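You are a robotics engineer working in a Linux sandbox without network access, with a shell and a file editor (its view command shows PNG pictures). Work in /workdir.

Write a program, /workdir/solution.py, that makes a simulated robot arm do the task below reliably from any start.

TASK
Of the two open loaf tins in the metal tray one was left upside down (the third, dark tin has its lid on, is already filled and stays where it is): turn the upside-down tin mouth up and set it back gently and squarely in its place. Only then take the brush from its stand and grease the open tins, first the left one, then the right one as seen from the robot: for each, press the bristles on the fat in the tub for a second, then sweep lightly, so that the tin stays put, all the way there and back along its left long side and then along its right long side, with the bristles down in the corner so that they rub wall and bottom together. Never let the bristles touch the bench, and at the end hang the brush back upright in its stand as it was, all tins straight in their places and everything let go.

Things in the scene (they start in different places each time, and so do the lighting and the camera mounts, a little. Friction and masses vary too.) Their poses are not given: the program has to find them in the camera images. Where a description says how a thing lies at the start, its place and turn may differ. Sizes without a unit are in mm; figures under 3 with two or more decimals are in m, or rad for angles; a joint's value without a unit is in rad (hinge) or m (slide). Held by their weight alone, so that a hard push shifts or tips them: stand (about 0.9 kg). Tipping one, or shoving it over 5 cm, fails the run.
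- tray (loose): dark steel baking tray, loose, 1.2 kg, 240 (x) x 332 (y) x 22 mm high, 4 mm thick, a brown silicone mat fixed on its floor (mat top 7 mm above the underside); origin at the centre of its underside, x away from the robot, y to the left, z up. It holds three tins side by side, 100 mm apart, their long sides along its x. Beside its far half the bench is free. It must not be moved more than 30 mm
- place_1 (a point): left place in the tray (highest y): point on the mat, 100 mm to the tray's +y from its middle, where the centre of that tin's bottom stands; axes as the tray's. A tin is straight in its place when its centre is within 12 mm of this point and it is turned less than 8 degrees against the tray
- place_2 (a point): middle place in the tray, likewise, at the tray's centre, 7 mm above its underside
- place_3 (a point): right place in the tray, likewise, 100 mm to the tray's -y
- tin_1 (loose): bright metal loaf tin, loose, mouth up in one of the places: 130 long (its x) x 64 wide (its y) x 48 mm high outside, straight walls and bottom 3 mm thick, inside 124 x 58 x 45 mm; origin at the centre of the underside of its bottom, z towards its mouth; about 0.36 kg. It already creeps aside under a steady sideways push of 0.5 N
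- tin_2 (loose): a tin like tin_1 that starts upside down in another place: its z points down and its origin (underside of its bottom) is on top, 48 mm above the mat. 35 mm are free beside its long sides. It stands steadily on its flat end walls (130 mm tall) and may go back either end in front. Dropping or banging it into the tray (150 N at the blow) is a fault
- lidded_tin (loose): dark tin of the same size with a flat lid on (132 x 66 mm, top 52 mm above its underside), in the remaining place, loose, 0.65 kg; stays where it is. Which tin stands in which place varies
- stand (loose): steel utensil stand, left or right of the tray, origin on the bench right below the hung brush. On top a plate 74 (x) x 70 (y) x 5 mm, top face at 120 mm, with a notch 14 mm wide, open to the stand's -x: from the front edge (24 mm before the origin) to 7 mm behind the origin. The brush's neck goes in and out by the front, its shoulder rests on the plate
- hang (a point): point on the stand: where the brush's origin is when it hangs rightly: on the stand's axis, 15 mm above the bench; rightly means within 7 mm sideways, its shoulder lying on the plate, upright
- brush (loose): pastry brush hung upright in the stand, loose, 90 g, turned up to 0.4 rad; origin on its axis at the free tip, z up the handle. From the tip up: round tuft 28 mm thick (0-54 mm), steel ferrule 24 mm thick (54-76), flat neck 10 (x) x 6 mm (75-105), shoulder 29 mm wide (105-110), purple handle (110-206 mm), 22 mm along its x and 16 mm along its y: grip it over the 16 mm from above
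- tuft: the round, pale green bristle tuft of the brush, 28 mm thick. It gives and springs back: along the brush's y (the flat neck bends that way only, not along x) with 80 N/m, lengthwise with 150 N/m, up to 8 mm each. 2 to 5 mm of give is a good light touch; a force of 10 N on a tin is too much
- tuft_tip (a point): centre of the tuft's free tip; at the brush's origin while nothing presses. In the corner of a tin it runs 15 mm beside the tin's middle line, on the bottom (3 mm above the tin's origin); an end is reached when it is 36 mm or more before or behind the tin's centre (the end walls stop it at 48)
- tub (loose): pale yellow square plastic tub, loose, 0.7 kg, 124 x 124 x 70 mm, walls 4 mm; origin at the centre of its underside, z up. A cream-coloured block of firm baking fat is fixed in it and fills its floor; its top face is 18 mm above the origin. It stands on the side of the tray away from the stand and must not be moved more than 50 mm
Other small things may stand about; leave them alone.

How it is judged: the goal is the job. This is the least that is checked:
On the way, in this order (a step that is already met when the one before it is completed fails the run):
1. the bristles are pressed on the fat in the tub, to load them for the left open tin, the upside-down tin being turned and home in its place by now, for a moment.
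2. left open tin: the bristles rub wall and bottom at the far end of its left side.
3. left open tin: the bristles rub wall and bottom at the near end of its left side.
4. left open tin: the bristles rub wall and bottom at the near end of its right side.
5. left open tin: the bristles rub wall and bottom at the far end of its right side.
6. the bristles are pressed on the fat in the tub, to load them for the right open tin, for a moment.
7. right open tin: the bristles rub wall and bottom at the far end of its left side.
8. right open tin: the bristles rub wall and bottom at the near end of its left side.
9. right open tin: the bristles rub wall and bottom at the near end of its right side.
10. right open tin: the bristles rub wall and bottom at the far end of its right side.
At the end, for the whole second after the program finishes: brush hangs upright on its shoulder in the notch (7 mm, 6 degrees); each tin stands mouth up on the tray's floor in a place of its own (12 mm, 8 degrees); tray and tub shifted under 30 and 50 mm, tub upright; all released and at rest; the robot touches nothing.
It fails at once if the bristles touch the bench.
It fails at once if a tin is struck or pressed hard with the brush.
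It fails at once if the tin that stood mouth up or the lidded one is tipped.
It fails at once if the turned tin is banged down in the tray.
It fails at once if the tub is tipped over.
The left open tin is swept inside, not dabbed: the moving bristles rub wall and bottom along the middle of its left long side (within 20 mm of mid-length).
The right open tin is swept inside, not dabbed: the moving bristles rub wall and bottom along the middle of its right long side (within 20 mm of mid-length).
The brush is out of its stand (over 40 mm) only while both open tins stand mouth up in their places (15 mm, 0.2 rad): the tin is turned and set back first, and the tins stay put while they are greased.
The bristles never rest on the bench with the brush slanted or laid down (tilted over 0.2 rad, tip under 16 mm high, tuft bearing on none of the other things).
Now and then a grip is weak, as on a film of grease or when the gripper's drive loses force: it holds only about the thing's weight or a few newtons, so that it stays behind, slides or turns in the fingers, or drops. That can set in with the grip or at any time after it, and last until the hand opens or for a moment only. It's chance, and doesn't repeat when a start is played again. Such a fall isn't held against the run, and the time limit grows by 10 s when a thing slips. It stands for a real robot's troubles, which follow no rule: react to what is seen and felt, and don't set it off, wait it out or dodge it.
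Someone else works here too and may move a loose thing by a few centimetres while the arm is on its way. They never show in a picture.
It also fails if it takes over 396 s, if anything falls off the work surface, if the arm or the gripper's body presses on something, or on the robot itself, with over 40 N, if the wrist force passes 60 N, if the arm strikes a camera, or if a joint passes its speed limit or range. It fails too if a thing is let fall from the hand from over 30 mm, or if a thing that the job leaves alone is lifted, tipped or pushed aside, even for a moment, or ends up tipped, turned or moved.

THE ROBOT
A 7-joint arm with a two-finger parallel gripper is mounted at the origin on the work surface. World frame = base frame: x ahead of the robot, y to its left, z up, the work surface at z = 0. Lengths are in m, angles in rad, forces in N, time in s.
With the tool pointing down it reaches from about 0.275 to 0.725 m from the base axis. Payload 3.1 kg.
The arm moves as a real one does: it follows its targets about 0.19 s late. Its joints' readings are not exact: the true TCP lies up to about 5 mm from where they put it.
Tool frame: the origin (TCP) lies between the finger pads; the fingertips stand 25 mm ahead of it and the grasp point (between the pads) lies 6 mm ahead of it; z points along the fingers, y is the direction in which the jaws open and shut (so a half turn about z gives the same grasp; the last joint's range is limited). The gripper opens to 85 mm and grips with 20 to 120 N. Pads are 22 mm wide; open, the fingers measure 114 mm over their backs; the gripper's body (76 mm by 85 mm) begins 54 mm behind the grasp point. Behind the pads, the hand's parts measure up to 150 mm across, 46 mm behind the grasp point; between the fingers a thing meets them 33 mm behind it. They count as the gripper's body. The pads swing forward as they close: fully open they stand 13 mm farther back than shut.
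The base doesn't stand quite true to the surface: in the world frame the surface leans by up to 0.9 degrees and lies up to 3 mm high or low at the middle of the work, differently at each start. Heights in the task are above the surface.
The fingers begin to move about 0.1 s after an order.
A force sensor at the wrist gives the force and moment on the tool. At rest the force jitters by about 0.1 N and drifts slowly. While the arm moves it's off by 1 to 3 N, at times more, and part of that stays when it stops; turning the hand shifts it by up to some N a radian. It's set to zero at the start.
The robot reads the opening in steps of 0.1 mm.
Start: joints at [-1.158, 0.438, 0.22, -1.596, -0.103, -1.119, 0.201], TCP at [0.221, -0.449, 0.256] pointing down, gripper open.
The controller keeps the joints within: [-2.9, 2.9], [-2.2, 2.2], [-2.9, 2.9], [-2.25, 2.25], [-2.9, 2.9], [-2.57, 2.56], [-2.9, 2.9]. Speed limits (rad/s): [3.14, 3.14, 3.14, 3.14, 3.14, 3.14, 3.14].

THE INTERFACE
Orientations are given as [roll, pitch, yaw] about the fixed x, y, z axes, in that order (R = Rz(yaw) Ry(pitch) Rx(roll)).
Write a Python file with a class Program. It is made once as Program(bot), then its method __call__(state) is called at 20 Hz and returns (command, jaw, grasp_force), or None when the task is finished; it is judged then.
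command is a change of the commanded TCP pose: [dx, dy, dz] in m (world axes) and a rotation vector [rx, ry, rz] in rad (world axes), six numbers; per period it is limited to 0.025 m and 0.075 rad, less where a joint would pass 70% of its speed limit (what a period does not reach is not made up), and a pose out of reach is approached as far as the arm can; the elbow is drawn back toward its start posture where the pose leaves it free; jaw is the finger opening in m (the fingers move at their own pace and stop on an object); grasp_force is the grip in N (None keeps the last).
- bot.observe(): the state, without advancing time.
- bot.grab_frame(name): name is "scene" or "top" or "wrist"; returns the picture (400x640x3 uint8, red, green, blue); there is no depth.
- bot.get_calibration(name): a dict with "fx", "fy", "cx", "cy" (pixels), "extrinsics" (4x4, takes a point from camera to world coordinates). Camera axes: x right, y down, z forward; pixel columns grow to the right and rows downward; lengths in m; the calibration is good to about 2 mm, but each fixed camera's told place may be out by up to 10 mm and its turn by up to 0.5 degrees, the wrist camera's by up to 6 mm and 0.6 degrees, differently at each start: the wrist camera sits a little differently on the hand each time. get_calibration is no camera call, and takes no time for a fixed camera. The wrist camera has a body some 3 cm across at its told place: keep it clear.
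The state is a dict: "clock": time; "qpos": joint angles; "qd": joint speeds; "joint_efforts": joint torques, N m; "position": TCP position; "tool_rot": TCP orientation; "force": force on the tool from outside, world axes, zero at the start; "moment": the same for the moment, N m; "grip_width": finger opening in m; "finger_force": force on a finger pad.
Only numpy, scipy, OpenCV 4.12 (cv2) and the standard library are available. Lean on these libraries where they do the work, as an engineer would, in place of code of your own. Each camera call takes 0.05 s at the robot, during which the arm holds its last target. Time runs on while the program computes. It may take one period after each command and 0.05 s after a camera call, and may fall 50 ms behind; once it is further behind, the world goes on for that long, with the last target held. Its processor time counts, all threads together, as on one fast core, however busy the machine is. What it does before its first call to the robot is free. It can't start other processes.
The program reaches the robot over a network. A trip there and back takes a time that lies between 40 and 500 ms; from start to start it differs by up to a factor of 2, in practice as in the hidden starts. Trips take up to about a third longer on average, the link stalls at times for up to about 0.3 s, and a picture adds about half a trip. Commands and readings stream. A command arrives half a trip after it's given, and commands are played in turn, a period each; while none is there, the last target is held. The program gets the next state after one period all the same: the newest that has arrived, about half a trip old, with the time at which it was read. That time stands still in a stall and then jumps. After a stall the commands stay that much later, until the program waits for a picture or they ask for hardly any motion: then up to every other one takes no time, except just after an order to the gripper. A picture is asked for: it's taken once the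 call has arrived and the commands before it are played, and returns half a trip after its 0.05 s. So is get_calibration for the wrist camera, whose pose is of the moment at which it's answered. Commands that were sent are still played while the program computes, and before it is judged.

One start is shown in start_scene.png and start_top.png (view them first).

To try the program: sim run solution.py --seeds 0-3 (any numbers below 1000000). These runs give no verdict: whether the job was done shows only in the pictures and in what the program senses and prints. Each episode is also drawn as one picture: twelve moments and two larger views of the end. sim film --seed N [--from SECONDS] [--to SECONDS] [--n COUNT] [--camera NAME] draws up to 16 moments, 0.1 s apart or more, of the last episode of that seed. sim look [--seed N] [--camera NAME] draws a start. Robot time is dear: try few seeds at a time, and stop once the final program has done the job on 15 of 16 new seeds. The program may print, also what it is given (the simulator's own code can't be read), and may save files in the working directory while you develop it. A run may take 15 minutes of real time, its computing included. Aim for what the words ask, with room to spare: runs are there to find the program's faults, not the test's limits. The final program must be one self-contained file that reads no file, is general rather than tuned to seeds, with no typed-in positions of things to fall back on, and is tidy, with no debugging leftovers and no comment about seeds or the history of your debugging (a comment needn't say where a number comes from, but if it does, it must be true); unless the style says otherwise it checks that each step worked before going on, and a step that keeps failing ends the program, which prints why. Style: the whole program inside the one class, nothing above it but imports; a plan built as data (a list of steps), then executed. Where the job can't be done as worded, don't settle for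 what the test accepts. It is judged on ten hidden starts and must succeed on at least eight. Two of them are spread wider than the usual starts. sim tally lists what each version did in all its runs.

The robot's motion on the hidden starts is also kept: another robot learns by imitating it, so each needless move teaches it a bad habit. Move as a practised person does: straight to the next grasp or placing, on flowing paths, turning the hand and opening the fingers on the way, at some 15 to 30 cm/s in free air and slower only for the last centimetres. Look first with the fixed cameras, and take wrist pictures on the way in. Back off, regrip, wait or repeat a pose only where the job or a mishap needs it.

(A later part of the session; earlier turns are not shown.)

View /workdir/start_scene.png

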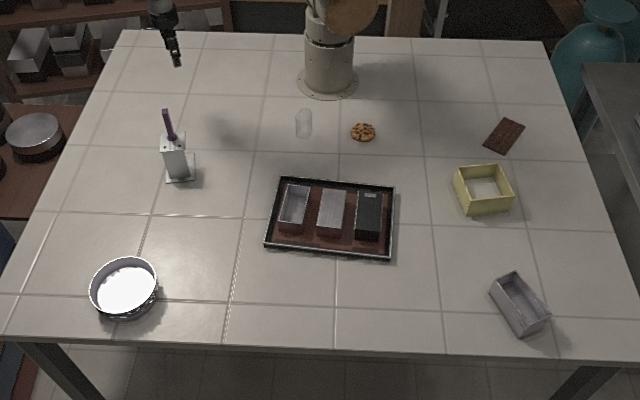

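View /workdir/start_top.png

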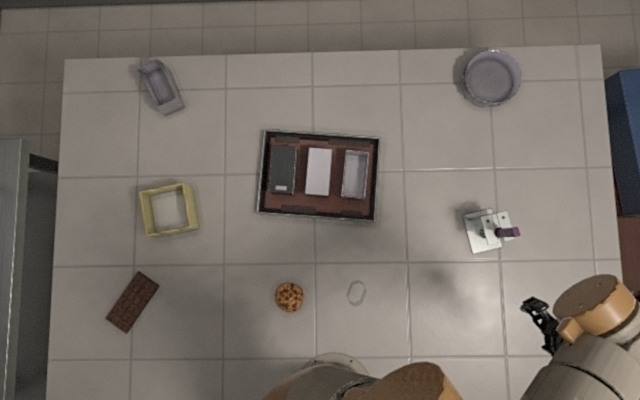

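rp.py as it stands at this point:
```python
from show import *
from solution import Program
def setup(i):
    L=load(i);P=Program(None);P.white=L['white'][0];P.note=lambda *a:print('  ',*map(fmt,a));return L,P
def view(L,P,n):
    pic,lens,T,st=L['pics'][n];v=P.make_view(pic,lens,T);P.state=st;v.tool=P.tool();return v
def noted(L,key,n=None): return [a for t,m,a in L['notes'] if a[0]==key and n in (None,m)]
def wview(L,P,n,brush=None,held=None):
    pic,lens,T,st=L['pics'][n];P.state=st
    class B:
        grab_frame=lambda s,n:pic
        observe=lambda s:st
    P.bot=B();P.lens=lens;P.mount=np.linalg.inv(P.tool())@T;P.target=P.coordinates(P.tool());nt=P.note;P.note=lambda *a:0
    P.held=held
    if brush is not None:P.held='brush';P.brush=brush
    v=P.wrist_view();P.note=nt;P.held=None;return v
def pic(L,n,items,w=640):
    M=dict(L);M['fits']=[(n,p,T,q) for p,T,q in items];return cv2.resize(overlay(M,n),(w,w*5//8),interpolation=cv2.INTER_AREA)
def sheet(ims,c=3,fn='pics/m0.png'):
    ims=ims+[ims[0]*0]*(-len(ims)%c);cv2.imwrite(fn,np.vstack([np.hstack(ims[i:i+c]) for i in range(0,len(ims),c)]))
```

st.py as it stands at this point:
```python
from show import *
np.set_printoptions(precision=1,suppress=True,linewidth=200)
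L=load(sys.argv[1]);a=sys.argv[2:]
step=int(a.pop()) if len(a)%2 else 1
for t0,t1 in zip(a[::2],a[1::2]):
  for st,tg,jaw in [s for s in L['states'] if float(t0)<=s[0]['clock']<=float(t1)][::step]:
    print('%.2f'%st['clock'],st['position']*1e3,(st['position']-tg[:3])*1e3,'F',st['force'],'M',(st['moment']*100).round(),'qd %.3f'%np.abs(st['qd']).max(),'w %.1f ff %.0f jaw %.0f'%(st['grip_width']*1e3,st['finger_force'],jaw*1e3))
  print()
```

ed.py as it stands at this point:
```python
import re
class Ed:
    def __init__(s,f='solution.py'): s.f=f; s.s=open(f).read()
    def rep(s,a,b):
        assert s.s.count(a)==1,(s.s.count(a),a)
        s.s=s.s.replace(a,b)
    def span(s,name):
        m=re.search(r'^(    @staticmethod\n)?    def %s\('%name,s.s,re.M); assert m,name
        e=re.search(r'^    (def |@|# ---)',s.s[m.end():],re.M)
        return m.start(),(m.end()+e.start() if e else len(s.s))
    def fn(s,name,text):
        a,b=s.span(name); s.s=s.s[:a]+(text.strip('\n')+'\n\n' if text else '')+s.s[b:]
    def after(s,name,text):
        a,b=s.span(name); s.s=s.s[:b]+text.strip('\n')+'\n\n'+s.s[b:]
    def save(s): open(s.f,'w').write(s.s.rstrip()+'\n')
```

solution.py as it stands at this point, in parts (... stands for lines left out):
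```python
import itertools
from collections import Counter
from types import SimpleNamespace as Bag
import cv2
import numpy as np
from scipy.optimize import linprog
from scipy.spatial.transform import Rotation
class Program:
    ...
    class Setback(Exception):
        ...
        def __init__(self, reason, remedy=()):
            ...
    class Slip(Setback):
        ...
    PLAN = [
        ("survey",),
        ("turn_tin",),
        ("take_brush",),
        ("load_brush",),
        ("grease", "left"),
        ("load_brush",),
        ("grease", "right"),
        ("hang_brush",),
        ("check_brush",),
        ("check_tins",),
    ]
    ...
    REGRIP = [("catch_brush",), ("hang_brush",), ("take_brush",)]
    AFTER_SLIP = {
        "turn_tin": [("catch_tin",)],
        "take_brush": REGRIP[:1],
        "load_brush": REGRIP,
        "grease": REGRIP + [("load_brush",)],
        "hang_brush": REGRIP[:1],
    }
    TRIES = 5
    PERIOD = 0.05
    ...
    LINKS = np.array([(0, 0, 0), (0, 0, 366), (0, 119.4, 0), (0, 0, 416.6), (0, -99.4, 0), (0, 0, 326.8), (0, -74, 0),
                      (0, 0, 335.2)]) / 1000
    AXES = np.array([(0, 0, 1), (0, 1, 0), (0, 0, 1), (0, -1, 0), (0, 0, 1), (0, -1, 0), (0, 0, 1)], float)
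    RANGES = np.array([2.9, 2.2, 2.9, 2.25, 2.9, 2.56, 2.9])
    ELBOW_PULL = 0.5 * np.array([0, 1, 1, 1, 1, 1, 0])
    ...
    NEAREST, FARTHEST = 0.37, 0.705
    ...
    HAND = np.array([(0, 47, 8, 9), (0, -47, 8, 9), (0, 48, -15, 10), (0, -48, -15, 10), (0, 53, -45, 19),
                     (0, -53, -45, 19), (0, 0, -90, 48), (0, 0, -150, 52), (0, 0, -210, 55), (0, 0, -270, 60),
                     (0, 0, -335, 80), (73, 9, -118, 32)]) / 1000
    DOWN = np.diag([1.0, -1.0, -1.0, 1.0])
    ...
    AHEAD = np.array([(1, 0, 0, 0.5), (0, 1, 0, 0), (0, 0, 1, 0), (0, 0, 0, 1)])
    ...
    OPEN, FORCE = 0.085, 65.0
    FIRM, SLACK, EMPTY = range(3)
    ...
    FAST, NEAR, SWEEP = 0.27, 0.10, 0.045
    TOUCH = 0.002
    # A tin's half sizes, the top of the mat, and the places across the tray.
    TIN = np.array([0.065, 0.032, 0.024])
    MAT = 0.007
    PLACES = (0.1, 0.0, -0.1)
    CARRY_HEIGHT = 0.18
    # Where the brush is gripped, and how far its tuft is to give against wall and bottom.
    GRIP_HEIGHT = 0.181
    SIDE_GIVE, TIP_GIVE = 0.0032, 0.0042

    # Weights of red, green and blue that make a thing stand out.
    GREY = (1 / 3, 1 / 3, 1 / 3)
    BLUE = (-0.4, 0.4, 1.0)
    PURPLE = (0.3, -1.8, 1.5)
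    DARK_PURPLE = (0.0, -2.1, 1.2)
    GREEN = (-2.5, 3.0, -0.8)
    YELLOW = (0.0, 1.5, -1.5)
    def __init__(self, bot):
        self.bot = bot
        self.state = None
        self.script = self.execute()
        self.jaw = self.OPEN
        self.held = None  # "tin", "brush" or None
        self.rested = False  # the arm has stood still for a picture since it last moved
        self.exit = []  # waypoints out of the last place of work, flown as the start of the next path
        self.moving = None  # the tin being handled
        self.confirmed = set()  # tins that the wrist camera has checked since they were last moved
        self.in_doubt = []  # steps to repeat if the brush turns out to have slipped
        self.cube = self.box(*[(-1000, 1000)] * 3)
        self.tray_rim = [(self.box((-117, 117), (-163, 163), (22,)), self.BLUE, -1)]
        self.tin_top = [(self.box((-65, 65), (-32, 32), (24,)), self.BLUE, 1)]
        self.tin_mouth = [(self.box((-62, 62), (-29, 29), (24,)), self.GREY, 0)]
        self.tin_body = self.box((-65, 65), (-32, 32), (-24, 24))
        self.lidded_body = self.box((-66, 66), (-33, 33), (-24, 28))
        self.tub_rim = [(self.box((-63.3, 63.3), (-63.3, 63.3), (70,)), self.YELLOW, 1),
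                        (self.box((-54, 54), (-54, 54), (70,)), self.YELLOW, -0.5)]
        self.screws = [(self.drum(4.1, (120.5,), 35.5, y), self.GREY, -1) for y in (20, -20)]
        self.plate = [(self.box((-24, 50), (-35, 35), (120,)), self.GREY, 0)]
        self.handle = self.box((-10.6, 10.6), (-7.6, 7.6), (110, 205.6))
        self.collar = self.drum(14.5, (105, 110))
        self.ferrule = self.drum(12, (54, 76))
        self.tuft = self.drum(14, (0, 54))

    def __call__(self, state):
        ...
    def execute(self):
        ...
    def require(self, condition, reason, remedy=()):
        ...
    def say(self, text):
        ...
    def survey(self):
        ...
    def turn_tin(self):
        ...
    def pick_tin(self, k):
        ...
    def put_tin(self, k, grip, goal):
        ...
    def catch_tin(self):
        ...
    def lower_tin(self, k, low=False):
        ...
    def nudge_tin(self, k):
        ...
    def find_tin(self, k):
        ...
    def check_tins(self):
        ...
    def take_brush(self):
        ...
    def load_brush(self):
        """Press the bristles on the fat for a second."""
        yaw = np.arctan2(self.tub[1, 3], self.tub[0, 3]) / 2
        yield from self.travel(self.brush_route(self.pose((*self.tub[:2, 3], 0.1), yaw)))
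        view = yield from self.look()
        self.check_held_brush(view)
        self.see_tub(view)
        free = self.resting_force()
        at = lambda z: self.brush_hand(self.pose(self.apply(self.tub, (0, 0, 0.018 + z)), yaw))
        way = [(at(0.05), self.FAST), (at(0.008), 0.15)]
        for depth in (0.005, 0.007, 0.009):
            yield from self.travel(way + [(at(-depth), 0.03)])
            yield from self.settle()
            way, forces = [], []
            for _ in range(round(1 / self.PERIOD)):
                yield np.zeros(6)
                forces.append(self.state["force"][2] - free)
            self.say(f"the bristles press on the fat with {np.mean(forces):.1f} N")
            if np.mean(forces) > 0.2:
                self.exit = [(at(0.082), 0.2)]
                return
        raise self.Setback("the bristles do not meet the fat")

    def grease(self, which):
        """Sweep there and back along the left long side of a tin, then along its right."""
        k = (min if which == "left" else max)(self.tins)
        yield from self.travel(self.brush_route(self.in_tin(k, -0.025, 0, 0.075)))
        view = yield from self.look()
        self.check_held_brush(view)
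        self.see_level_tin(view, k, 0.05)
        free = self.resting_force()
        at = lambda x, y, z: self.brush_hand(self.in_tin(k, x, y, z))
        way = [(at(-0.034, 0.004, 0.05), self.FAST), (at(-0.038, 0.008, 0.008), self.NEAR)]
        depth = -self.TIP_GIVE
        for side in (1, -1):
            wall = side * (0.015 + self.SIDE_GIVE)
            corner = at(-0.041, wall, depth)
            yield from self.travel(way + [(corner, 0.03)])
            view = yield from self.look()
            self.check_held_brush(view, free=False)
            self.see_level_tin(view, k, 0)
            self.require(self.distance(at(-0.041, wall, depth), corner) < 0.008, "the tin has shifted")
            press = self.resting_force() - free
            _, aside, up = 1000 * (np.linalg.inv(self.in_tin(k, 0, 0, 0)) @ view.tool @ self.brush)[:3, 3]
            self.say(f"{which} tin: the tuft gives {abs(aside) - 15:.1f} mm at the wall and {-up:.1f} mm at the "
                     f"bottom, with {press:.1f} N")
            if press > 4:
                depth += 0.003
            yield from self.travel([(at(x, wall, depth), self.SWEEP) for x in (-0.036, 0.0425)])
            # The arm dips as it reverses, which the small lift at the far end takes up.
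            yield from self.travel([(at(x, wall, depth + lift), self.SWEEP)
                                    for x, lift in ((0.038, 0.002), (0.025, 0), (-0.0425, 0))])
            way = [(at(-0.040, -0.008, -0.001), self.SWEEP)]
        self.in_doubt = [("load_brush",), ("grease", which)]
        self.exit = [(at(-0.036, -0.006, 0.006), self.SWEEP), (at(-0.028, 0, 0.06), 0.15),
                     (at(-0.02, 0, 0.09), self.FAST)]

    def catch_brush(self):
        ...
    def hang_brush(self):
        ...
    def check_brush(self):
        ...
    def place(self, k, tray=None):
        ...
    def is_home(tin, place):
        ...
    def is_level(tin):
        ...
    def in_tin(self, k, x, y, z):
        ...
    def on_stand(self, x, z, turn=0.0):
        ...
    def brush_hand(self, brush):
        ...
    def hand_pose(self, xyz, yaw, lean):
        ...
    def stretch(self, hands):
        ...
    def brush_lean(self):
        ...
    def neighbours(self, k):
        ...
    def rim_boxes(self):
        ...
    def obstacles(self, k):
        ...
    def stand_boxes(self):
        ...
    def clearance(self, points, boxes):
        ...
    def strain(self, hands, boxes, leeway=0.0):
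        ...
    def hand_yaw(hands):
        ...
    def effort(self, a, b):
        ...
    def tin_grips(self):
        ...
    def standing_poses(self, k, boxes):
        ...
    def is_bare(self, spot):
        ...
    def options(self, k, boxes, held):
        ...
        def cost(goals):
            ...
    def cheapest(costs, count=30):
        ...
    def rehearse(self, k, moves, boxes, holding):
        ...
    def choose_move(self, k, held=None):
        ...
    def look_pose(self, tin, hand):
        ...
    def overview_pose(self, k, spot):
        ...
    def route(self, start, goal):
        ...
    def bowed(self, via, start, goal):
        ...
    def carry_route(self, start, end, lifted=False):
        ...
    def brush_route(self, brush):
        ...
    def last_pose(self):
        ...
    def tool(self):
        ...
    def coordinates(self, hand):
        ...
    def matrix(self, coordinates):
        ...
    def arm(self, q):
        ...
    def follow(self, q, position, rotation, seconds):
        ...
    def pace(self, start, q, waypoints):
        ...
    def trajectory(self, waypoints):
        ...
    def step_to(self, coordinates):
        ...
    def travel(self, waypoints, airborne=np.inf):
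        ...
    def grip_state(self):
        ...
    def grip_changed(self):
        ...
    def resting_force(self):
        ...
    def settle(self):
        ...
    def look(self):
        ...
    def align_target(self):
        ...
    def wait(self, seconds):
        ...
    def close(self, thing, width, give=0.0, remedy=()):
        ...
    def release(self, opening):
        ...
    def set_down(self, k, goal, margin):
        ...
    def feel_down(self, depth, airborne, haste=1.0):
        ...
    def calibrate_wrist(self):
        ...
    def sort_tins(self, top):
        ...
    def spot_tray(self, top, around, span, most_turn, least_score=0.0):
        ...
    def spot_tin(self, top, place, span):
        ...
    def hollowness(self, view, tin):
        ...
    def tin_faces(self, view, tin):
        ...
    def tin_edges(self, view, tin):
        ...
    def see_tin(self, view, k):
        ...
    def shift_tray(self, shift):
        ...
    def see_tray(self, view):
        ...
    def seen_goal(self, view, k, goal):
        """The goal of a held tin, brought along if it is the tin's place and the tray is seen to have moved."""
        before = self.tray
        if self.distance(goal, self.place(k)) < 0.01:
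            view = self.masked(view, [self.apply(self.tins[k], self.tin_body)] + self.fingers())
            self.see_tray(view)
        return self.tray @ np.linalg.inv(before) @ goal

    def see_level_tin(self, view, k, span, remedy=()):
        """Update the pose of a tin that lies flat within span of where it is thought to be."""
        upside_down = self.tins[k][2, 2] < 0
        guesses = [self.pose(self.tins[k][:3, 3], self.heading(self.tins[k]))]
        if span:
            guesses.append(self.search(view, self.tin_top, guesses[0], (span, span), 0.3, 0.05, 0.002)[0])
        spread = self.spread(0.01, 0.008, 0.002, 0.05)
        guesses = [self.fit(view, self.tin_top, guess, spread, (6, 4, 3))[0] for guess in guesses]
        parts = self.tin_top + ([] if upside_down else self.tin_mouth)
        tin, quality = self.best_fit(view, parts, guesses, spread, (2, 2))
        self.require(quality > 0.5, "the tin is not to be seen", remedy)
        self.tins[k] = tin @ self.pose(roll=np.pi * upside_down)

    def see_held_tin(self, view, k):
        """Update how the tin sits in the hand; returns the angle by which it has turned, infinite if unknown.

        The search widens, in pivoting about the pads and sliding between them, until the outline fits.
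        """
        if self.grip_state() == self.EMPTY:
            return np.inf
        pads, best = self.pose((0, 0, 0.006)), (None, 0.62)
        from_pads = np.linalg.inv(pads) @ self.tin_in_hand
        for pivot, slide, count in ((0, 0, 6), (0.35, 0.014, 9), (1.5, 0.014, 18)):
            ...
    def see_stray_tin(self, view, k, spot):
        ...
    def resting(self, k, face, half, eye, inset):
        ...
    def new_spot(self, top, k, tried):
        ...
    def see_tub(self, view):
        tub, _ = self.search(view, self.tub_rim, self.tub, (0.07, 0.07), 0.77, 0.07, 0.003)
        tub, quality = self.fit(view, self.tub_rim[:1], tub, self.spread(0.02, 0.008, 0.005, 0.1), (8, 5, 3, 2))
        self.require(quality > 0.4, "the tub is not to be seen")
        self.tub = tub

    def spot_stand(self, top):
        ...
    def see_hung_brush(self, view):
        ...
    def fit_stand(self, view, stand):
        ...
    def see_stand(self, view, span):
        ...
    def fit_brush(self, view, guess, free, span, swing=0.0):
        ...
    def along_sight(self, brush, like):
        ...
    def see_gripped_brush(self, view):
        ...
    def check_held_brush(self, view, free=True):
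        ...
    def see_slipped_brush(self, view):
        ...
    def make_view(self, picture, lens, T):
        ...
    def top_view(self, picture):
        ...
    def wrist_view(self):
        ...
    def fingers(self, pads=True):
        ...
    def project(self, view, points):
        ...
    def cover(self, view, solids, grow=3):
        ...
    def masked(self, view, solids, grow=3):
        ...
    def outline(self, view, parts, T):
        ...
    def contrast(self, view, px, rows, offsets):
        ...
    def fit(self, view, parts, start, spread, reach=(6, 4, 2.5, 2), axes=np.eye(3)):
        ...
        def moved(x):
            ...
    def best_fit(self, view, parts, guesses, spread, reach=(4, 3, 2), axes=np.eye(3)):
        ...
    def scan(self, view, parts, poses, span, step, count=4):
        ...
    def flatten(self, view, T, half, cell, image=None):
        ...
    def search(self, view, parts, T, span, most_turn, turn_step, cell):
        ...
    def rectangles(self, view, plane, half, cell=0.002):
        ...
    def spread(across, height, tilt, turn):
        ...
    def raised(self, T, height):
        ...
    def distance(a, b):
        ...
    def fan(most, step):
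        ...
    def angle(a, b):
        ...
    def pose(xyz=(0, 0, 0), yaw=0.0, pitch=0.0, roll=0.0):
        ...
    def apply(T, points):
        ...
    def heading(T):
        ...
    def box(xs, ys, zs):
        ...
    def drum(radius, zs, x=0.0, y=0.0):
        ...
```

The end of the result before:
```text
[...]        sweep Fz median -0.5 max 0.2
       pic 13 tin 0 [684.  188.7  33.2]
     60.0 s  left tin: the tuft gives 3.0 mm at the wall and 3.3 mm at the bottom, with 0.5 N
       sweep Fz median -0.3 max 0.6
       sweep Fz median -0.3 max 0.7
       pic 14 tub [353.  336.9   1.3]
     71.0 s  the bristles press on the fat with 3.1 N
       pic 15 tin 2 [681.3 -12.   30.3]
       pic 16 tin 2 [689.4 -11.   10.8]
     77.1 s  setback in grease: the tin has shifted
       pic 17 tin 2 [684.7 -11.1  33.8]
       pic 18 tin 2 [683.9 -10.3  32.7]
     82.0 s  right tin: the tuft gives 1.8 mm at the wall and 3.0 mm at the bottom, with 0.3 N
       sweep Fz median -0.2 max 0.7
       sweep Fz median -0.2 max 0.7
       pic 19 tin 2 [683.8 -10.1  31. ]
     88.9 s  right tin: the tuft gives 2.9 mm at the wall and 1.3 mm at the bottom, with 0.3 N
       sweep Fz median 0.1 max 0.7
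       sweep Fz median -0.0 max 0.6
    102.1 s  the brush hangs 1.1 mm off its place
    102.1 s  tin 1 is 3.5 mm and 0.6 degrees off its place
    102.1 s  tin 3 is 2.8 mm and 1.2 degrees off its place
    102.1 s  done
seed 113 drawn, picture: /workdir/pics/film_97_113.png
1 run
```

```bash
cd /workdir && cat fin.py; python3 fin.py 4d9f:11,12,15,16,17,18,19,10,14; ls data/*.pkl | wc -l
```

View /workdir/pics/m0.png

```text
# sheet of pictures with the last-chosen fit:  id:n,n
from rp import *
ims=[]
for a in sys.argv[1:]:
    id,ns=a.split(':');L,P=setup(id)
    for n in map(int,ns.split(',')):
        if n>=len(L['pics']):continue
        v=view(L,P,n);it=[(P.tin_faces(v,a[1]),a[1],1) for a in noted(L,'stray',n)]
        if not it:
            F=[f for f in L['fits'] if f[0]==n and np.abs(f[1][0][0]).max()<.07] if any(f[0]==n and f[1] for f in L['fits']) else []
            it=[max(F,key=lambda f:f[3])[1:]] if F else []
        ims.append(pic(L,n,it))
sheet(ims)
79
```

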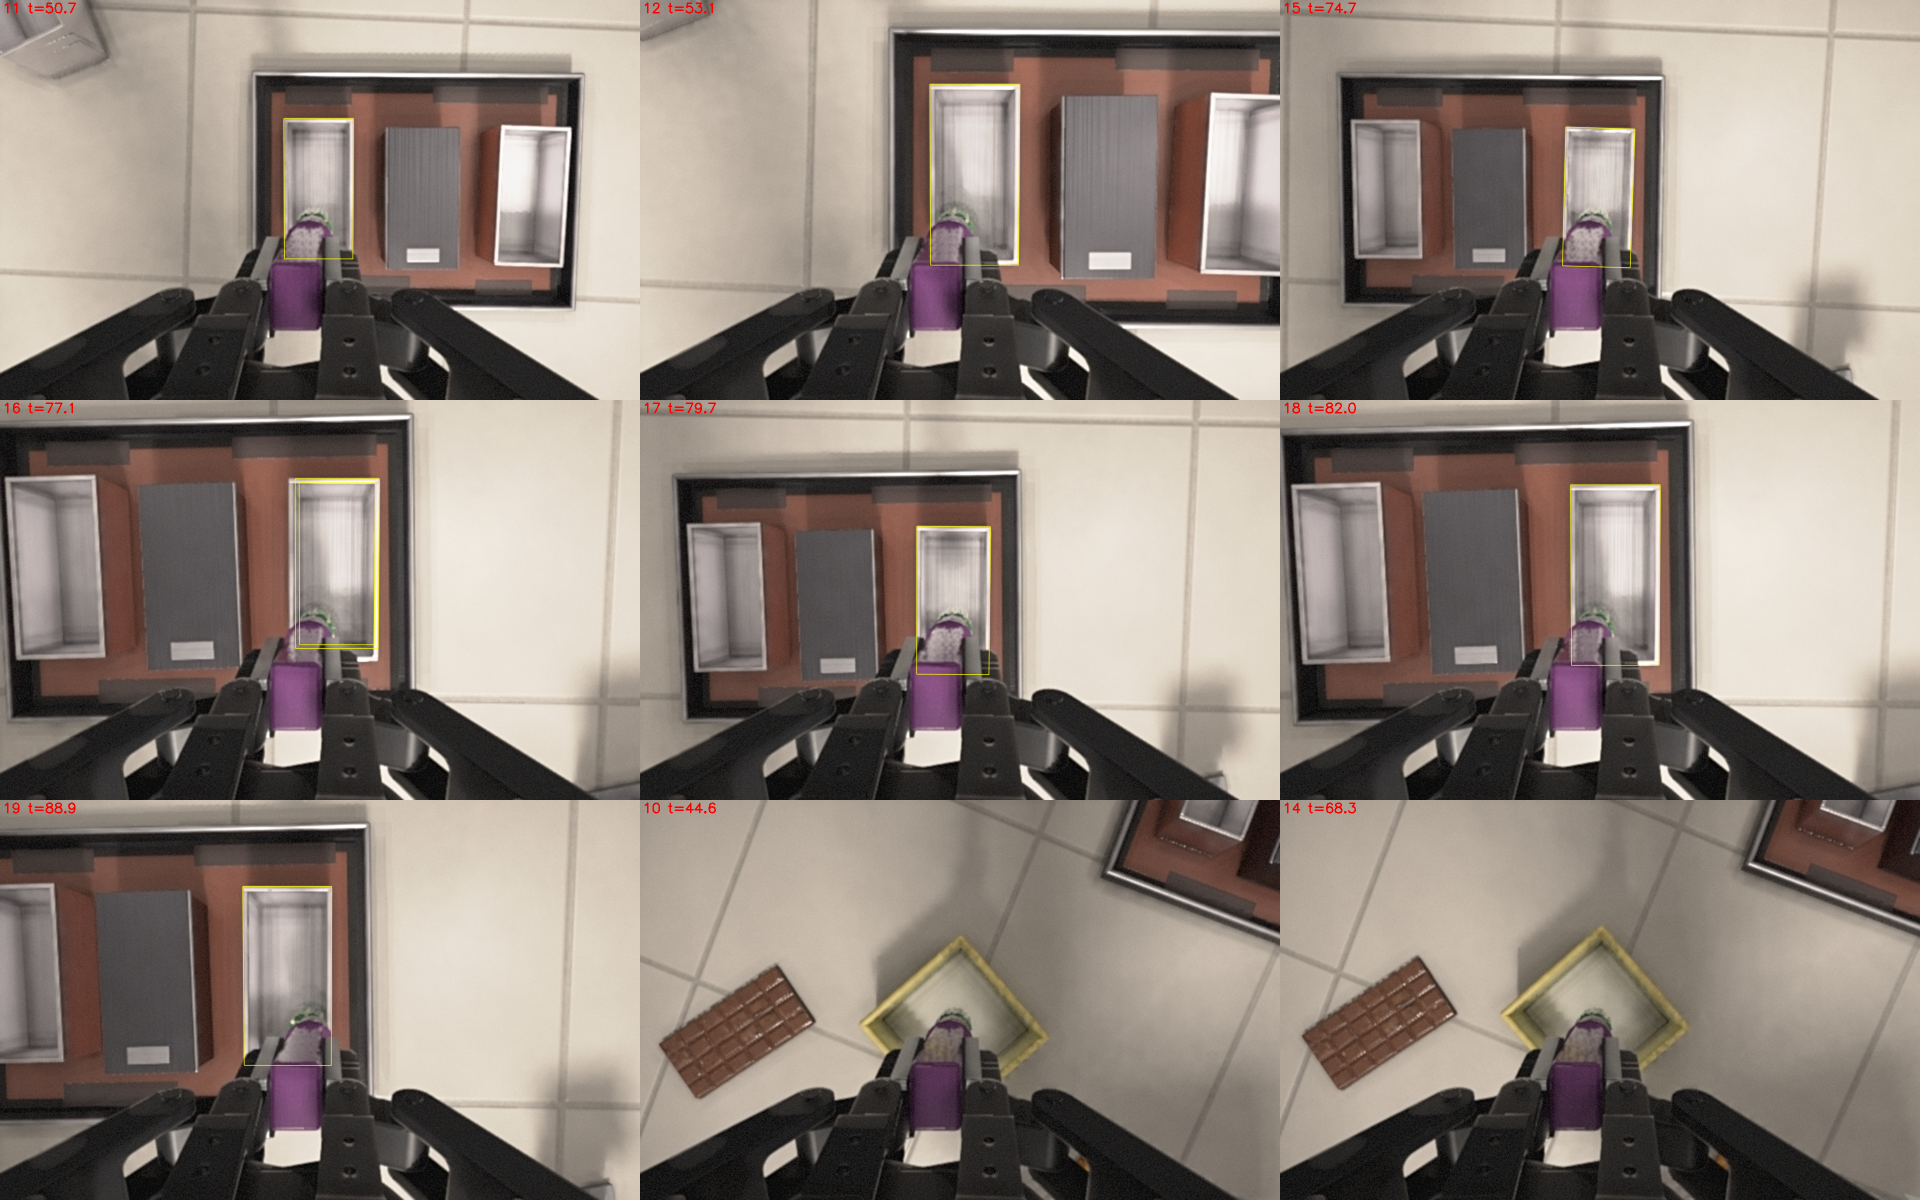

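```bash
cd /workdir && cp solution.py v11.py && cat > t42.py <<'E'
from rp import *
import os
seqs=[]
for f in sorted(glob.glob('data/run_*.pkl')):
    i=f[-8:-4]
    try: L,P=setup(i)
    except Exception: continue
    cur=[]
    for n,(pic_,lens,T,st) in enumerate(L['pics']):
        if not 0.013<st['grip_width']<0.019: continue
        F=[x for x in L['fits'] if x[0]==n and x[1]]
        tin=[x for x in F if len(x[1])==2 and np.allclose(np.abs(x[1][0][0]).max(0),(.065,.032,.024),atol=6e-4)]
        br=[x for x in F if len(x[1])>=3 and np.abs(x[1][0][0][:,0]).max()<.012]
        tub=[x for x in F if abs(x[1][0][0][0,2]-.07)<1e-4]
        if not br or not(tin or tub): continue
        P.state=st; b=np.linalg.inv(P.tool())@br[0][2]@P.pose((0,0,-P.GRIP_HEIGHT))
        v=wview(L,P,n,b); t=max(tin or tub,key=lambda x:x[3])[2]
        seqs.append(dict(id=i,n=n,kind='tin' if tin else 'tub',pic=pic_,lens=lens,T=T,hidden=v.hidden,white=P.white,pose=t,tip=(P.tool()@b)[:3,3]))
pickle.dump(seqs,open('data/grease.bin','wb'))
last=None
for s in seqs:
    if s['id']!=last: print('\n'+s['id'],end=' '); last=s['id']
    print('%s%.1f'%('F' if s['kind']=='tub' else ('|' if s['tip'][2]>.05 else ''),1000*s['pose'][2,3]),end=' ')
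E
python3 t42.py
```

```text

347b F1.0 |30.3 29.3 28.7 F-0.4 |29.9 29.3 28.9 
6be9 F0.3 |31.4 30.0 31.0 F0.0 |30.8 29.6 30.6 
8bf4 F-3.4 |28.7 29.3 28.7 F-3.4 |31.0 29.6 29.2 
d9a8 F2.8 |34.0 32.9 33.2 F3.1 |33.5 32.5 33.0 
0c10 F-6.1 |31.1 30.4 
2d93 F-7.7 |28.0 26.7 
1066 F6.3 |32.6 31.6 31.7 
9171 F-0.0 |30.4 30.2 30.5 
e877 F-7.6 |28.2 26.8 28.3 
41b2 F-6.2 |31.2 30.4 F-6.2 |31.1 30.3 30.2 
4aec F6.3 |32.8 31.7 31.6 
6ed4 F-7.7 |28.5 26.6 28.4 
816a F-0.6 |30.7 30.4 F-0.0 |30.9 30.2 30.4 
7291 F-2.3 |33.1 32.1 31.5 F-1.8 |34.6 33.4 32.8 
8747 F2.1 |33.9 33.8 33.3 F0.7 |34.6 34.4 34.1 
8780 F4.5 |32.3 31.9 31.8 F2.8 |33.7 33.1 32.8 
fa3b F3.2 |29.6 29.1 29.3 F0.7 
7ae6 F4.6 |33.2 33.2 33.3 
1545 F1.0 |32.1 32.0 32.5 
4d9f F3.4 |35.3 34.3 33.2 F1.3 |30.3 10.8 |33.8 32.7 31.0
```

```bash
cd /workdir && cat > t43.py <<'E'
from rp import *
import time
S=[s for s in pickle.load(open('data/grease.bin','rb')) if s['kind']=='tin']
for a,b in zip(S,S[2:]):
    if a['id']=='4d9f' and a['n']==16: a['pose']=b['pose']
P=Program(None); P.state={'clock':0}
def old(v,k,span): Program.see_level_tin(P,v,k,span)
def new(v,k,span,zc=0.001,zf=0.008):
    self=P; view=v
    guesses=[self.pose(self.tins[k][:3,3],self.heading(self.tins[k]))]
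    if span: guesses.append(self.search(view,self.tin_top,guesses[0],(span,span),0.3,0.05,0.002)[0])
    guesses=[self.scan(view,self.tin_top,[g],(0.008,0.008,0),0.001,1)[0] for g in guesses]
    guesses=[self.fit(view,self.tin_top,g,self.spread(0.01,0.0001,0.002,0.05),(4,3))[0] for g in guesses]
    tin,q=self.best_fit(view,self.tin_top+self.tin_mouth,guesses,self.spread(0.01,zf if span else zc,0.002,0.05),(2,2,2))
    self.require(q>.5,'x'); self.tins[k]=tin
for name,f in (('old',old),('new',new),('new.0005',lambda v,k,s:new(v,k,s,.0005))):
    rng=np.random.default_rng(0); E={0:[],0.05:[]}; t=time.time()
    for s in S:
        P.white=s['white']; v=P.make_view(s['pic'],s['lens'],s['T']); v.hidden=s['hidden']; span=0.05 if s['tip'][2]>.05 else 0
        for r in range(6):
            e=rng.uniform(-1,1,4)*((.008,.008,.007,.04) if span else (.004,.003,.003,.015))
            P.tins={0:P.pose(s['pose'][:3,3]+e[:3],P.heading(s['pose'])+e[3])}
            try: f(v,0,span)
            except P.Setback: print('fail',name,s['id'],s['n']); continue
            d=np.linalg.inv(s['pose'])@P.tins[0]; E[span].append([*1000*d[:3,3],np.degrees(d[1,0])])
            if abs(d[2,3])>.003 or abs(d[1,3])>.001: print('  ',name,s['id'],s['n'],span,np.round(E[span][-1],1),(1000*e).round(1))
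    for sp in E: print(name,sp,len(E[sp]),'mean',np.mean(E[sp],0).round(2),'sd',np.std(E[sp],0).round(2),'max',np.abs(E[sp]).max(0).round(1))
    print('%.0f s'%(time.time()-t))
E
python3 t43.py
```

```text
   old 4d9f 16 0 [-0.2  2.4 -0.6  0.2] [ 3.1  1.8 -2.2 12.4]
   old 4d9f 16 0 [-0.2  2.4 -0.6  0.2] [-0.7  2.5 -2.5 14.5]
   old 4d9f 16 0 [-0.2  2.4 -0.6  0.2] [-3.2  1.5  1.3  7.7]
   old 4d9f 16 0 [-0.2  2.4 -0.6  0.2] [ -2.    1.5   0.1 -13.6]
   old 4d9f 16 0 [-0.2  2.4 -0.6  0.2] [-3.2 -1.3  2.1 -2.2]
   old 4d9f 16 0 [-0.2  2.4 -0.6  0.2] [-1.8  0.2 -1.  -5.8]
old 0 342 mean [-0.19  0.04  0.01  0.  ] sd [1.03 0.31 0.13 0.03] max [5.2 2.4 0.6 0.2]
old 0.05 186 mean [-0.  0.  0. -0.] sd [0.01 0.02 0.17 0.01] max [0.1 0.2 2.2 0.1]
32 s
   new 8bf4 13 0.05 [ 0.1  0.2 -3.1  0.1] [ 6.3  1.3 -6.4 16.9]
   new 4d9f 16 0 [-0.1  2.3 -1.   0.2] [ 3.1  1.8 -2.2 12.4]
   new 4d9f 16 0 [-0.1  2.3 -1.1  0.2] [-0.7  2.5 -2.5 14.5]
   new 4d9f 16 0 [-0.4  2.4 -0.   0.2] [-3.2  1.5  1.3  7.7]
   new 4d9f 16 0 [-0.2  2.4 -0.4  0.2] [ -2.    1.5   0.1 -13.6]
   new 4d9f 16 0 [-0.4  2.4  0.3  0.2] [-3.2 -1.3  2.1 -2.2]
   new 4d9f 16 0 [-0.2  2.4 -0.7  0.2] [-1.8  0.2 -1.  -5.8]
new 0 342 mean [-0.01  0.04  0.01  0.  ] sd [0.07 0.32 0.37 0.03] max [0.4 2.4 1.1 0.2]
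new 0.05 186 mean [ 0.    0.   -0.03  0.  ] sd [0.01 0.03 0.31 0.02] max [0.1 0.3 3.1 0.2]
34 s
   new.0005 8bf4 13 0.05 [ 0.1  0.2 -3.1  0.1] [ 6.3  1.3 -6.4 16.9]
   new.0005 4d9f 16 0 [ 0.   2.3 -1.5  0.3] [ 3.1  1.8 -2.2 12.4]
   new.0005 4d9f 16 0 [ 0.1  2.3 -1.7  0.3] [-0.7  2.5 -2.5 14.5]
   new.0005 4d9f 16 0 [-0.5  2.5  0.6  0.1] [-3.2  1.5  1.3  7.7]
   new.0005 4d9f 16 0 [-0.3  2.4 -0.2  0.2] [ -2.    1.5   0.1 -13.6]
   new.0005 4d9f 16 0 [-0.7  2.5  1.2  0.1] [-3.2 -1.3  2.1 -2.2]
   new.0005 4d9f 16 0 [-0.1  2.4 -0.8  0.2] [-1.8  0.2 -1.  -5.8]
new.0005 0 342 mean [-0.03  0.03  0.09  0.  ] sd [0.15 0.33 0.96 0.05] max [0.7 2.5 2.2 0.3]
new.0005 0.05 186 mean [ 0.    0.   -0.03  0.  ] sd [0.01 0.03 0.31 0.02] max [0.1 0.3 3.1 0.2]
35 s
```

```bash
cd /workdir && python3 st.py 4d9f 75.9 77.4 80.9 82.3; python3 - <<'E'
from rp import *
L,P=setup('4d9f')
for n in (15,16,17,18):
    p,l,T,st=L['pics'][n]; P.state=st; print(n,'%.2f'%st['clock'],fmt(P.tool()),np.abs(st['qd']).max().round(3))
for f in L['fits']:
    if f[0] in(15,16,17,18) and np.abs(f[1][0][0][:,0]).max()>.06: print(f[0],len(f[1]),fmt(f[2]),'%.2f'%f[3])
E
```

```text
75.94 [643.   -6.7 220.1] [ 3.8 -9.9 23.6] F [-2.2  0.2 -0.7] M [-3. 28. -7.] qd 0.230 w 15.2 ff 64 jaw 0
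75.99 [642.3  -5.7 215.2] [ 3.3 -9.7 19.7] F [-1.3  0.3 -1.3] M [-3. 29. -6.] qd 0.198 w 15.2 ff 64 jaw 0
76.04 [641.7  -4.6 211.1] [ 2.9 -9.3 16.5] F [-1.6  0.3 -1.4] M [-2. 29. -6.] qd 0.166 w 15.2 ff 64 jaw 0
76.09 [641.2  -3.4 207.8] [ 2.6 -8.8 13.9] F [-0.7  0.2 -0.8] M [-1. 29. -6.] qd 0.140 w 15.2 ff 64 jaw 0
76.14 [640.9  -2.3 205.4] [ 2.4 -8.  11.9] F [-0.5  0.3 -1.5] M [-0. 28. -7.] qd 0.119 w 15.2 ff 64 jaw 0
76.19 [640.6  -1.2 203.5] [ 2.3 -7.2 10.3] F [-1.3  0.2 -1.2] M [ 0. 28. -6.] qd 0.095 w 15.2 ff 64 jaw 0
76.24 [640.4  -0.2 202. ] [ 2.1 -6.3  9. ] F [-1.3 -0.5 -1.2] M [-1. 28. -9.] qd 0.091 w 15.2 ff 64 jaw 0
76.29 [640.2   0.8 200.7] [ 1.9 -5.3  7.7] F [-1.3  0.1 -0.8] M [-1. 29. -4.] qd 0.081 w 15.2 ff 64 jaw 0
76.34 [639.9   1.8 199.4] [ 1.6 -4.3  6.5] F [-1.1  0.2 -0.5] M [-2. 28. -4.] qd 0.074 w 15.2 ff 64 jaw 0
76.39 [639.6   2.8 198.2] [ 1.3 -3.4  5.3] F [-1.1  0.3 -0.7] M [-0. 25. -5.] qd 0.066 w 15.2 ff 64 jaw 0
76.44 [639.4   3.6 197. ] [ 1.  -2.6  4.1] F [-0.9  0.6 -0.7] M [-1. 23. -7.] qd 0.061 w 15.2 ff 64 jaw 0
76.49 [639.1   4.3 196.1] [ 0.8 -1.8  3.1] F [-1.2  0.6 -0.1] M [-5. 21. -7.] qd 0.049 w 15.2 ff 64 jaw 0
76.54 [638.8   4.9 195.2] [ 0.5 -1.3  2.3] F [-1.2  0.6  0. ] M [-5. 21. -7.] qd 0.044 w 15.2 ff 64 jaw 0
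76.59 [638.6   5.2 194.6] [ 0.3 -1.   1.7] F [-0.8  0.1  0.4] M [-2. 20. -5.] qd 0.036 w 15.2 ff 64 jaw 0
76.64 [638.5   5.2 194.1] [ 0.3 -1.6  1.3] F [-0.5  0.1  0.2] M [-4. 18. -8.] qd 0.028 w 15.2 ff 64 jaw 0
77.18 [638.    8.1 192.4] [-0.2  1.4 -0.8] F [-1.3 -0.   0.3] M [-8. 21. -7.] qd 0.002 w 15.2 ff 64 jaw 0
77.23 [637.9   8.2 192.3] [-0.3  1.5 -1.7] F [-1.2 -0.1 -0. ] M [-8. 23. -8.] qd 0.003 w 15.2 ff 64 jaw 0
77.28 [637.9   8.3 192.3] [-0.3  1.6 -3.3] F [-1.4  0.1  0. ] M [-9. 23. -8.] qd 0.009 w 15.2 ff 64 jaw 0
77.33 [638.    8.1 192.3] [-0.2  1.4 -5.8] F [-1.3  0.1  0.2] M [-8. 23. -9.] qd 0.014 w 15.2 ff 64 jaw 0
77.38 [638.    7.6 192.3] [-0.3  0.9 -9.2] F [-0.9 -0.1  0.4] M [-8. 22. -4.] qd 0.016 w 15.2 ff 64 jaw 0

80.91 [646.6  -3.8 222. ] [ 4.  -8.4 22.4] F [-1.3  0.6 -0.5] M [-1. 27. -7.] qd 0.204 w 15.2 ff 64 jaw 0
80.96 [645.6  -3.  217.2] [ 3.2 -8.3 18.5] F [-2.1 -0.   0.6] M [-2. 31. -8.] qd 0.180 w 15.2 ff 64 jaw 0
81.01 [644.7  -2.  213. ] [ 2.5 -8.1 15.2] F [-1.2  0.6 -1.1] M [-1. 29. -7.] qd 0.156 w 15.2 ff 64 jaw 0
81.06 [644.1  -1.1 209.8] [ 2.  -7.6 12.6] F [-1.8  0.5 -0.9] M [-0. 29. -6.] qd 0.128 w 15.2 ff 64 jaw 0
81.11 [643.7  -0.1 207.4] [ 1.8 -7.  10.7] F [-1.4  0.5 -1.3] M [ 0. 30. -7.] qd 0.107 w 15.2 ff 64 jaw 0
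81.16 [643.6   0.7 205.8] [ 1.7 -6.5  9.3] F [-0.8  0.3 -0.5] M [-2. 28. -4.] qd 0.092 w 15.2 ff 64 jaw 0
81.21 [643.5   1.3 204.5] [ 1.7 -5.9  8.1] F [-1.3  0.6 -0.7] M [-1. 28. -5.] qd 0.081 w 15.2 ff 64 jaw 0
81.26 [643.3   2.2 203.3] [ 1.5 -5.1  7. ] F [-1.5  0.1 -0.7] M [-3. 29. -7.] qd 0.072 w 15.2 ff 64 jaw 0
81.31 [643.1   3.1 202.1] [ 1.2 -4.2  5.7] F [-1.5  0.4 -0.5] M [-2. 28. -7.] qd 0.071 w 15.2 ff 64 jaw 0
81.36 [642.7   3.9 200.9] [ 0.9 -3.4  4.5] F [-1.6  0.4 -1.5] M [-1. 28. -5.] qd 0.062 w 15.2 ff 64 jaw 0
81.41 [642.4   4.7 199.8] [ 0.6 -2.6  3.4] F [-1.5  0.5 -0.6] M [-0. 28. -6.] qd 0.052 w 15.2 ff 64 jaw 0
81.46 [642.2   5.4 198.8] [ 0.4 -1.9  2.5] F [-1.   0.3 -0.2] M [-1. 28. -4.] qd 0.046 w 15.2 ff 64 jaw 0
81.51 [642.   6. 198.] [ 0.2 -1.3  1.7] F [-1.3  0.2 -0.4] M [-2. 27. -6.] qd 0.039 w 15.2 ff 64 jaw 0
81.56 [641.9   6.4 197.4] [ 0.1 -0.9  1.1] F [-0.9  0.4 -0.4] M [-2. 23. -7.] qd 0.028 w 15.2 ff 64 jaw 0
81.61 [641.8   6.6 197.1] [ 0.  -0.5  0.8] F [-0.8  0.  -0.7] M [-5. 23. -6.] qd 0.022 w 15.2 ff 64 jaw 0
82.10 [641.5   6.7 196.4] [-0.4 -0.4  0.1] F [-1.2  0.1 -0.2] M [-4. 22. -8.] qd 0.004 w 15.2 ff 64 jaw 0
82.15 [641.5   6.7 196.4] [-0.8 -0.5  0.2] F [-0.8  0.1 -0.5] M [-3. 20. -5.] qd 0.003 w 15.2 ff 64 jaw 0
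82.20 [641.5   6.7 196.4] [-1.5 -0.6  0.3] F [-0.8  0.2 -0.3] M [-2. 20. -6.] qd 0.002 w 15.2 ff 64 jaw 0
82.25 [641.5   6.7 196.4] [-2.5 -0.8  0.5] F [-0.9  0.2 -0.2] M [-4. 21. -7.] qd 0.003 w 15.2 ff 64 jaw 0
82.30 [641.5   6.7 196.4] [-4.  -1.   0.7] F [-0.8  0.2 -0.2] M [-4. 20. -6.] qd 0.002 w 15.2 ff 64 jaw 0

15 74.69 [659.5 -9.3 273.7|-180.0 -13.8 2.0] 0.019
16 77.08 [637.9 7.8 192.4|179.8 -14.0 0.6] 0.008
17 79.72 [663.5 -11.4 253.7|179.8 -14.2 0.7] 0.012
18 82.05 [641.5 6.7 196.4|179.9 -14.1 0.3] 0.003
15 1 [681.6 -12.0 30.1|-0.0 -0.0 0.4] 1.00
15 1 [681.6 -12.0 30.2|-0.0 -0.0 0.4] 1.00
15 2 [681.3 -12.0 30.3|-0.0 -0.0 0.4] 0.97
15 2 [681.3 -12.0 30.4|-0.0 -0.0 0.4] 0.97
16 1 [688.8 -10.7 13.8|-0.0 0.0 0.6] 0.82
16 2 [689.4 -11.0 10.8|-0.0 -0.0 0.7] 0.87
17 1 [685.2 -11.2 32.2|0.0 -0.0 0.4] 1.00
17 1 [685.2 -11.2 32.2|0.0 -0.0 0.4] 1.00
17 2 [684.7 -11.1 33.8|-0.0 -0.0 0.4] 0.96
17 2 [684.7 -11.1 33.8|-0.0 -0.0 0.4] 0.96
18 1 [684.0 -10.3 32.6|0.0 -0.0 0.5] 1.00
18 2 [683.9 -10.3 32.7|-0.0 -0.0 0.4] 0.95
```

```bash
cd /workdir && cat > e10.py <<'E'
from ed import Ed
e=Ed()
e.fn('see_level_tin','''    def see_level_tin(self, view, k, span, remedy=()):
        """Update the pose of a tin that lies flat within span of where it is thought to be.

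        Its height shows only in its apparent size, which a glint near the rim falsifies: the height is therefore
        left free only once the outline fits, and hardly at all on a second look (span 0).
        """
        upside_down = self.tins[k][2, 2] < 0
        guesses = [self.pose(self.tins[k][:3, 3], self.heading(self.tins[k]))]
        if span:
            guesses.append(self.search(view, self.tin_top, guesses[0], (span, span), 0.3, 0.05, 0.002)[0])
        guesses = [self.scan(view, self.tin_top, [guess], (0.008, 0.008, 0), 0.001, 1)[0] for guess in guesses]
        level, free = (self.spread(0.01, height, 0.002, 0.05) for height in (0.0001, 0.008 if span else 0.0008))
        guesses = [self.fit(view, self.tin_top, guess, level, (4, 3))[0] for guess in guesses]
        parts = self.tin_top + ([] if upside_down else self.tin_mouth)
        tin, quality = self.best_fit(view, parts, guesses, free, (2.5, 2, 2))
        self.require(quality > 0.5, "the tin is not to be seen", remedy)
        self.tins[k] = tin @ self.pose(roll=np.pi * upside_down)
''')
e.rep('SIDE_GIVE, TIP_GIVE = 0.0032, 0.0042','SIDE_GIVE, TIP_GIVE = 0.0032, 0.0037')
e.rep('for depth in (0.005, 0.007, 0.009):','for depth in (0.0042, 0.0062, 0.0082):')
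e.rep('if press > 4:','if press > 2.5:')
e.rep('''                self.exit = [(at(0.082), 0.2)]
''','''                self.exit, self.fat_felt = [(at(0.082), 0.2)], True
''')
e.rep('''        self.in_doubt = []  # steps''','''        self.fat_felt = False  # a touch has borne out the tub's height
        self.in_doubt = []  # steps''')
e.rep('''        tub, quality = self.fit(view, self.tub_rim[:1], tub, self.spread(0.02, 0.008, 0.005, 0.1), (8, 5, 3, 2))
''','''        spread = self.spread(0.02, 0.0002 if self.fat_felt else 0.008, 0.005, 0.1)
        tub, quality = self.fit(view, self.tub_rim[:1], tub, spread, (8, 5, 3, 2))
''')
e.save()
E
python3 e10.py && diff v11.py solution.py; sed -i "s/(('old',old),('new',new),.*/(('final',old),):/" t43.py && python3 t43.py
# upside-down / first looks from the pick
cat > t44.py <<'E'
from rp import *
import v11
Q=v11.Program(None); D=[]
for f in sorted(glob.glob('data/run_*.pkl')):
    try: L,P=setup(f[-8:-4])
    except Exception: continue
    F=[x for x in L['fits'] if x[0]==2 and x[1] and np.allclose(np.abs(x[1][0][0]).max(0),(.065,.032,.024),atol=6e-4)]
    G=[x for x in L['fits'] if x[0]==0 and x[1] and np.allclose(np.abs(x[1][0][0]).max(0),(.065,.032,.024),atol=6e-4)]
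    if not F or not G or L['pics'][2][3]['grip_width']<.08: continue
    ref=max(F,key=lambda x:x[3])[2]; g=min(G,key=lambda x:P.distance(x[2],ref))[2]
    if P.distance(g,ref)>.03: continue
    v=wview(L,P,2); r=[]
    for R in (P,Q):
        R.tins={0:P.pose(g[:3,3],P.heading(g))@P.pose(roll=np.pi)}; R.see_level_tin(v,0,.05); r.append(R.tins[0][:3,3])
    D.append(1000*(r[0]-r[1]))
print(len(D),np.abs(D).max(0),np.std(D,0))
E
python3 t44.py
```

```text
86c86
<     SIDE_GIVE, TIP_GIVE = 0.0032, 0.0042
---
>     SIDE_GIVE, TIP_GIVE = 0.0032, 0.0037
105a106
>         self.fat_felt = False  # a touch has borne out the tub's height
314c315
<         for depth in (0.005, 0.007, 0.009):
---
>         for depth in (0.0042, 0.0062, 0.0082):
323c324
<                 self.exit = [(at(0.082), 0.2)]
---
>                 self.exit, self.fat_felt = [(at(0.082), 0.2)], True
350c351
<             if press > 4:
---
>             if press > 2.5:
934c935,939
<         """Update the pose of a tin that lies flat within span of where it is thought to be."""
---
>         """Update the pose of a tin that lies flat within span of where it is thought to be.
> 
>         Its height shows only in its apparent size, which a glint near the rim falsifies: the height is therefore
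>         left free only once the outline fits, and hardly at all on a second look (span 0).
>         """
939,940c944,946
<         spread = self.spread(0.01, 0.008, 0.002, 0.05)
<         guesses = [self.fit(view, self.tin_top, guess, spread, (6, 4, 3))[0] for guess in guesses]
---
>         guesses = [self.scan(view, self.tin_top, [guess], (0.008, 0.008, 0), 0.001, 1)[0] for guess in guesses]
>         level, free = (self.spread(0.01, height, 0.002, 0.05) for height in (0.0001, 0.008 if span else 0.0008))
>         guesses = [self.fit(view, self.tin_top, guess, level, (4, 3))[0] for guess in guesses]
942c948
<         tin, quality = self.best_fit(view, parts, guesses, spread, (2, 2))
---
>         tin, quality = self.best_fit(view, parts, guesses, free, (2.5, 2, 2))
1037c1043,1044
<         tub, quality = self.fit(view, self.tub_rim[:1], tub, self.spread(0.02, 0.008, 0.005, 0.1), (8, 5, 3, 2))
---
>         spread = self.spread(0.02, 0.0002 if self.fat_felt else 0.008, 0.005, 0.1)
>         tub, quality = self.fit(view, self.tub_rim[:1], tub, spread, (8, 5, 3, 2))
   final 4d9f 16 0 [-0.   2.3 -1.2  0.2] [ 3.1  1.8 -2.2 12.4]
   final 4d9f 16 0 [-0.   2.3 -1.3  0.2] [-0.7  2.5 -2.5 14.5]
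   final 4d9f 16 0 [-0.4  2.4  0.2  0.2] [-3.2  1.5  1.3  7.7]
   final 4d9f 16 0 [-0.3  2.4 -0.3  0.2] [ -2.    1.5   0.1 -13.6]
   final 4d9f 16 0 [-0.5  2.5  0.5  0.1] [-3.2 -1.3  2.1 -2.2]
   final 4d9f 16 0 [-0.1  2.4 -0.7  0.2] [-1.8  0.2 -1.  -5.8]
final 0 342 mean [-0.01  0.04  0.03  0.  ] sd [0.09 0.32 0.52 0.03] max [0.5 2.5 1.4 0.2]
final 0.05 186 mean [-0.    0.   -0.02  0.  ] sd [0.01 0.03 0.23 0.02] max [0.  0.3 1.9 0.2]
33 s
37 [0.43222163 0.16954396 1.26749669] [0.09563434 0.02943003 0.20900374]
```

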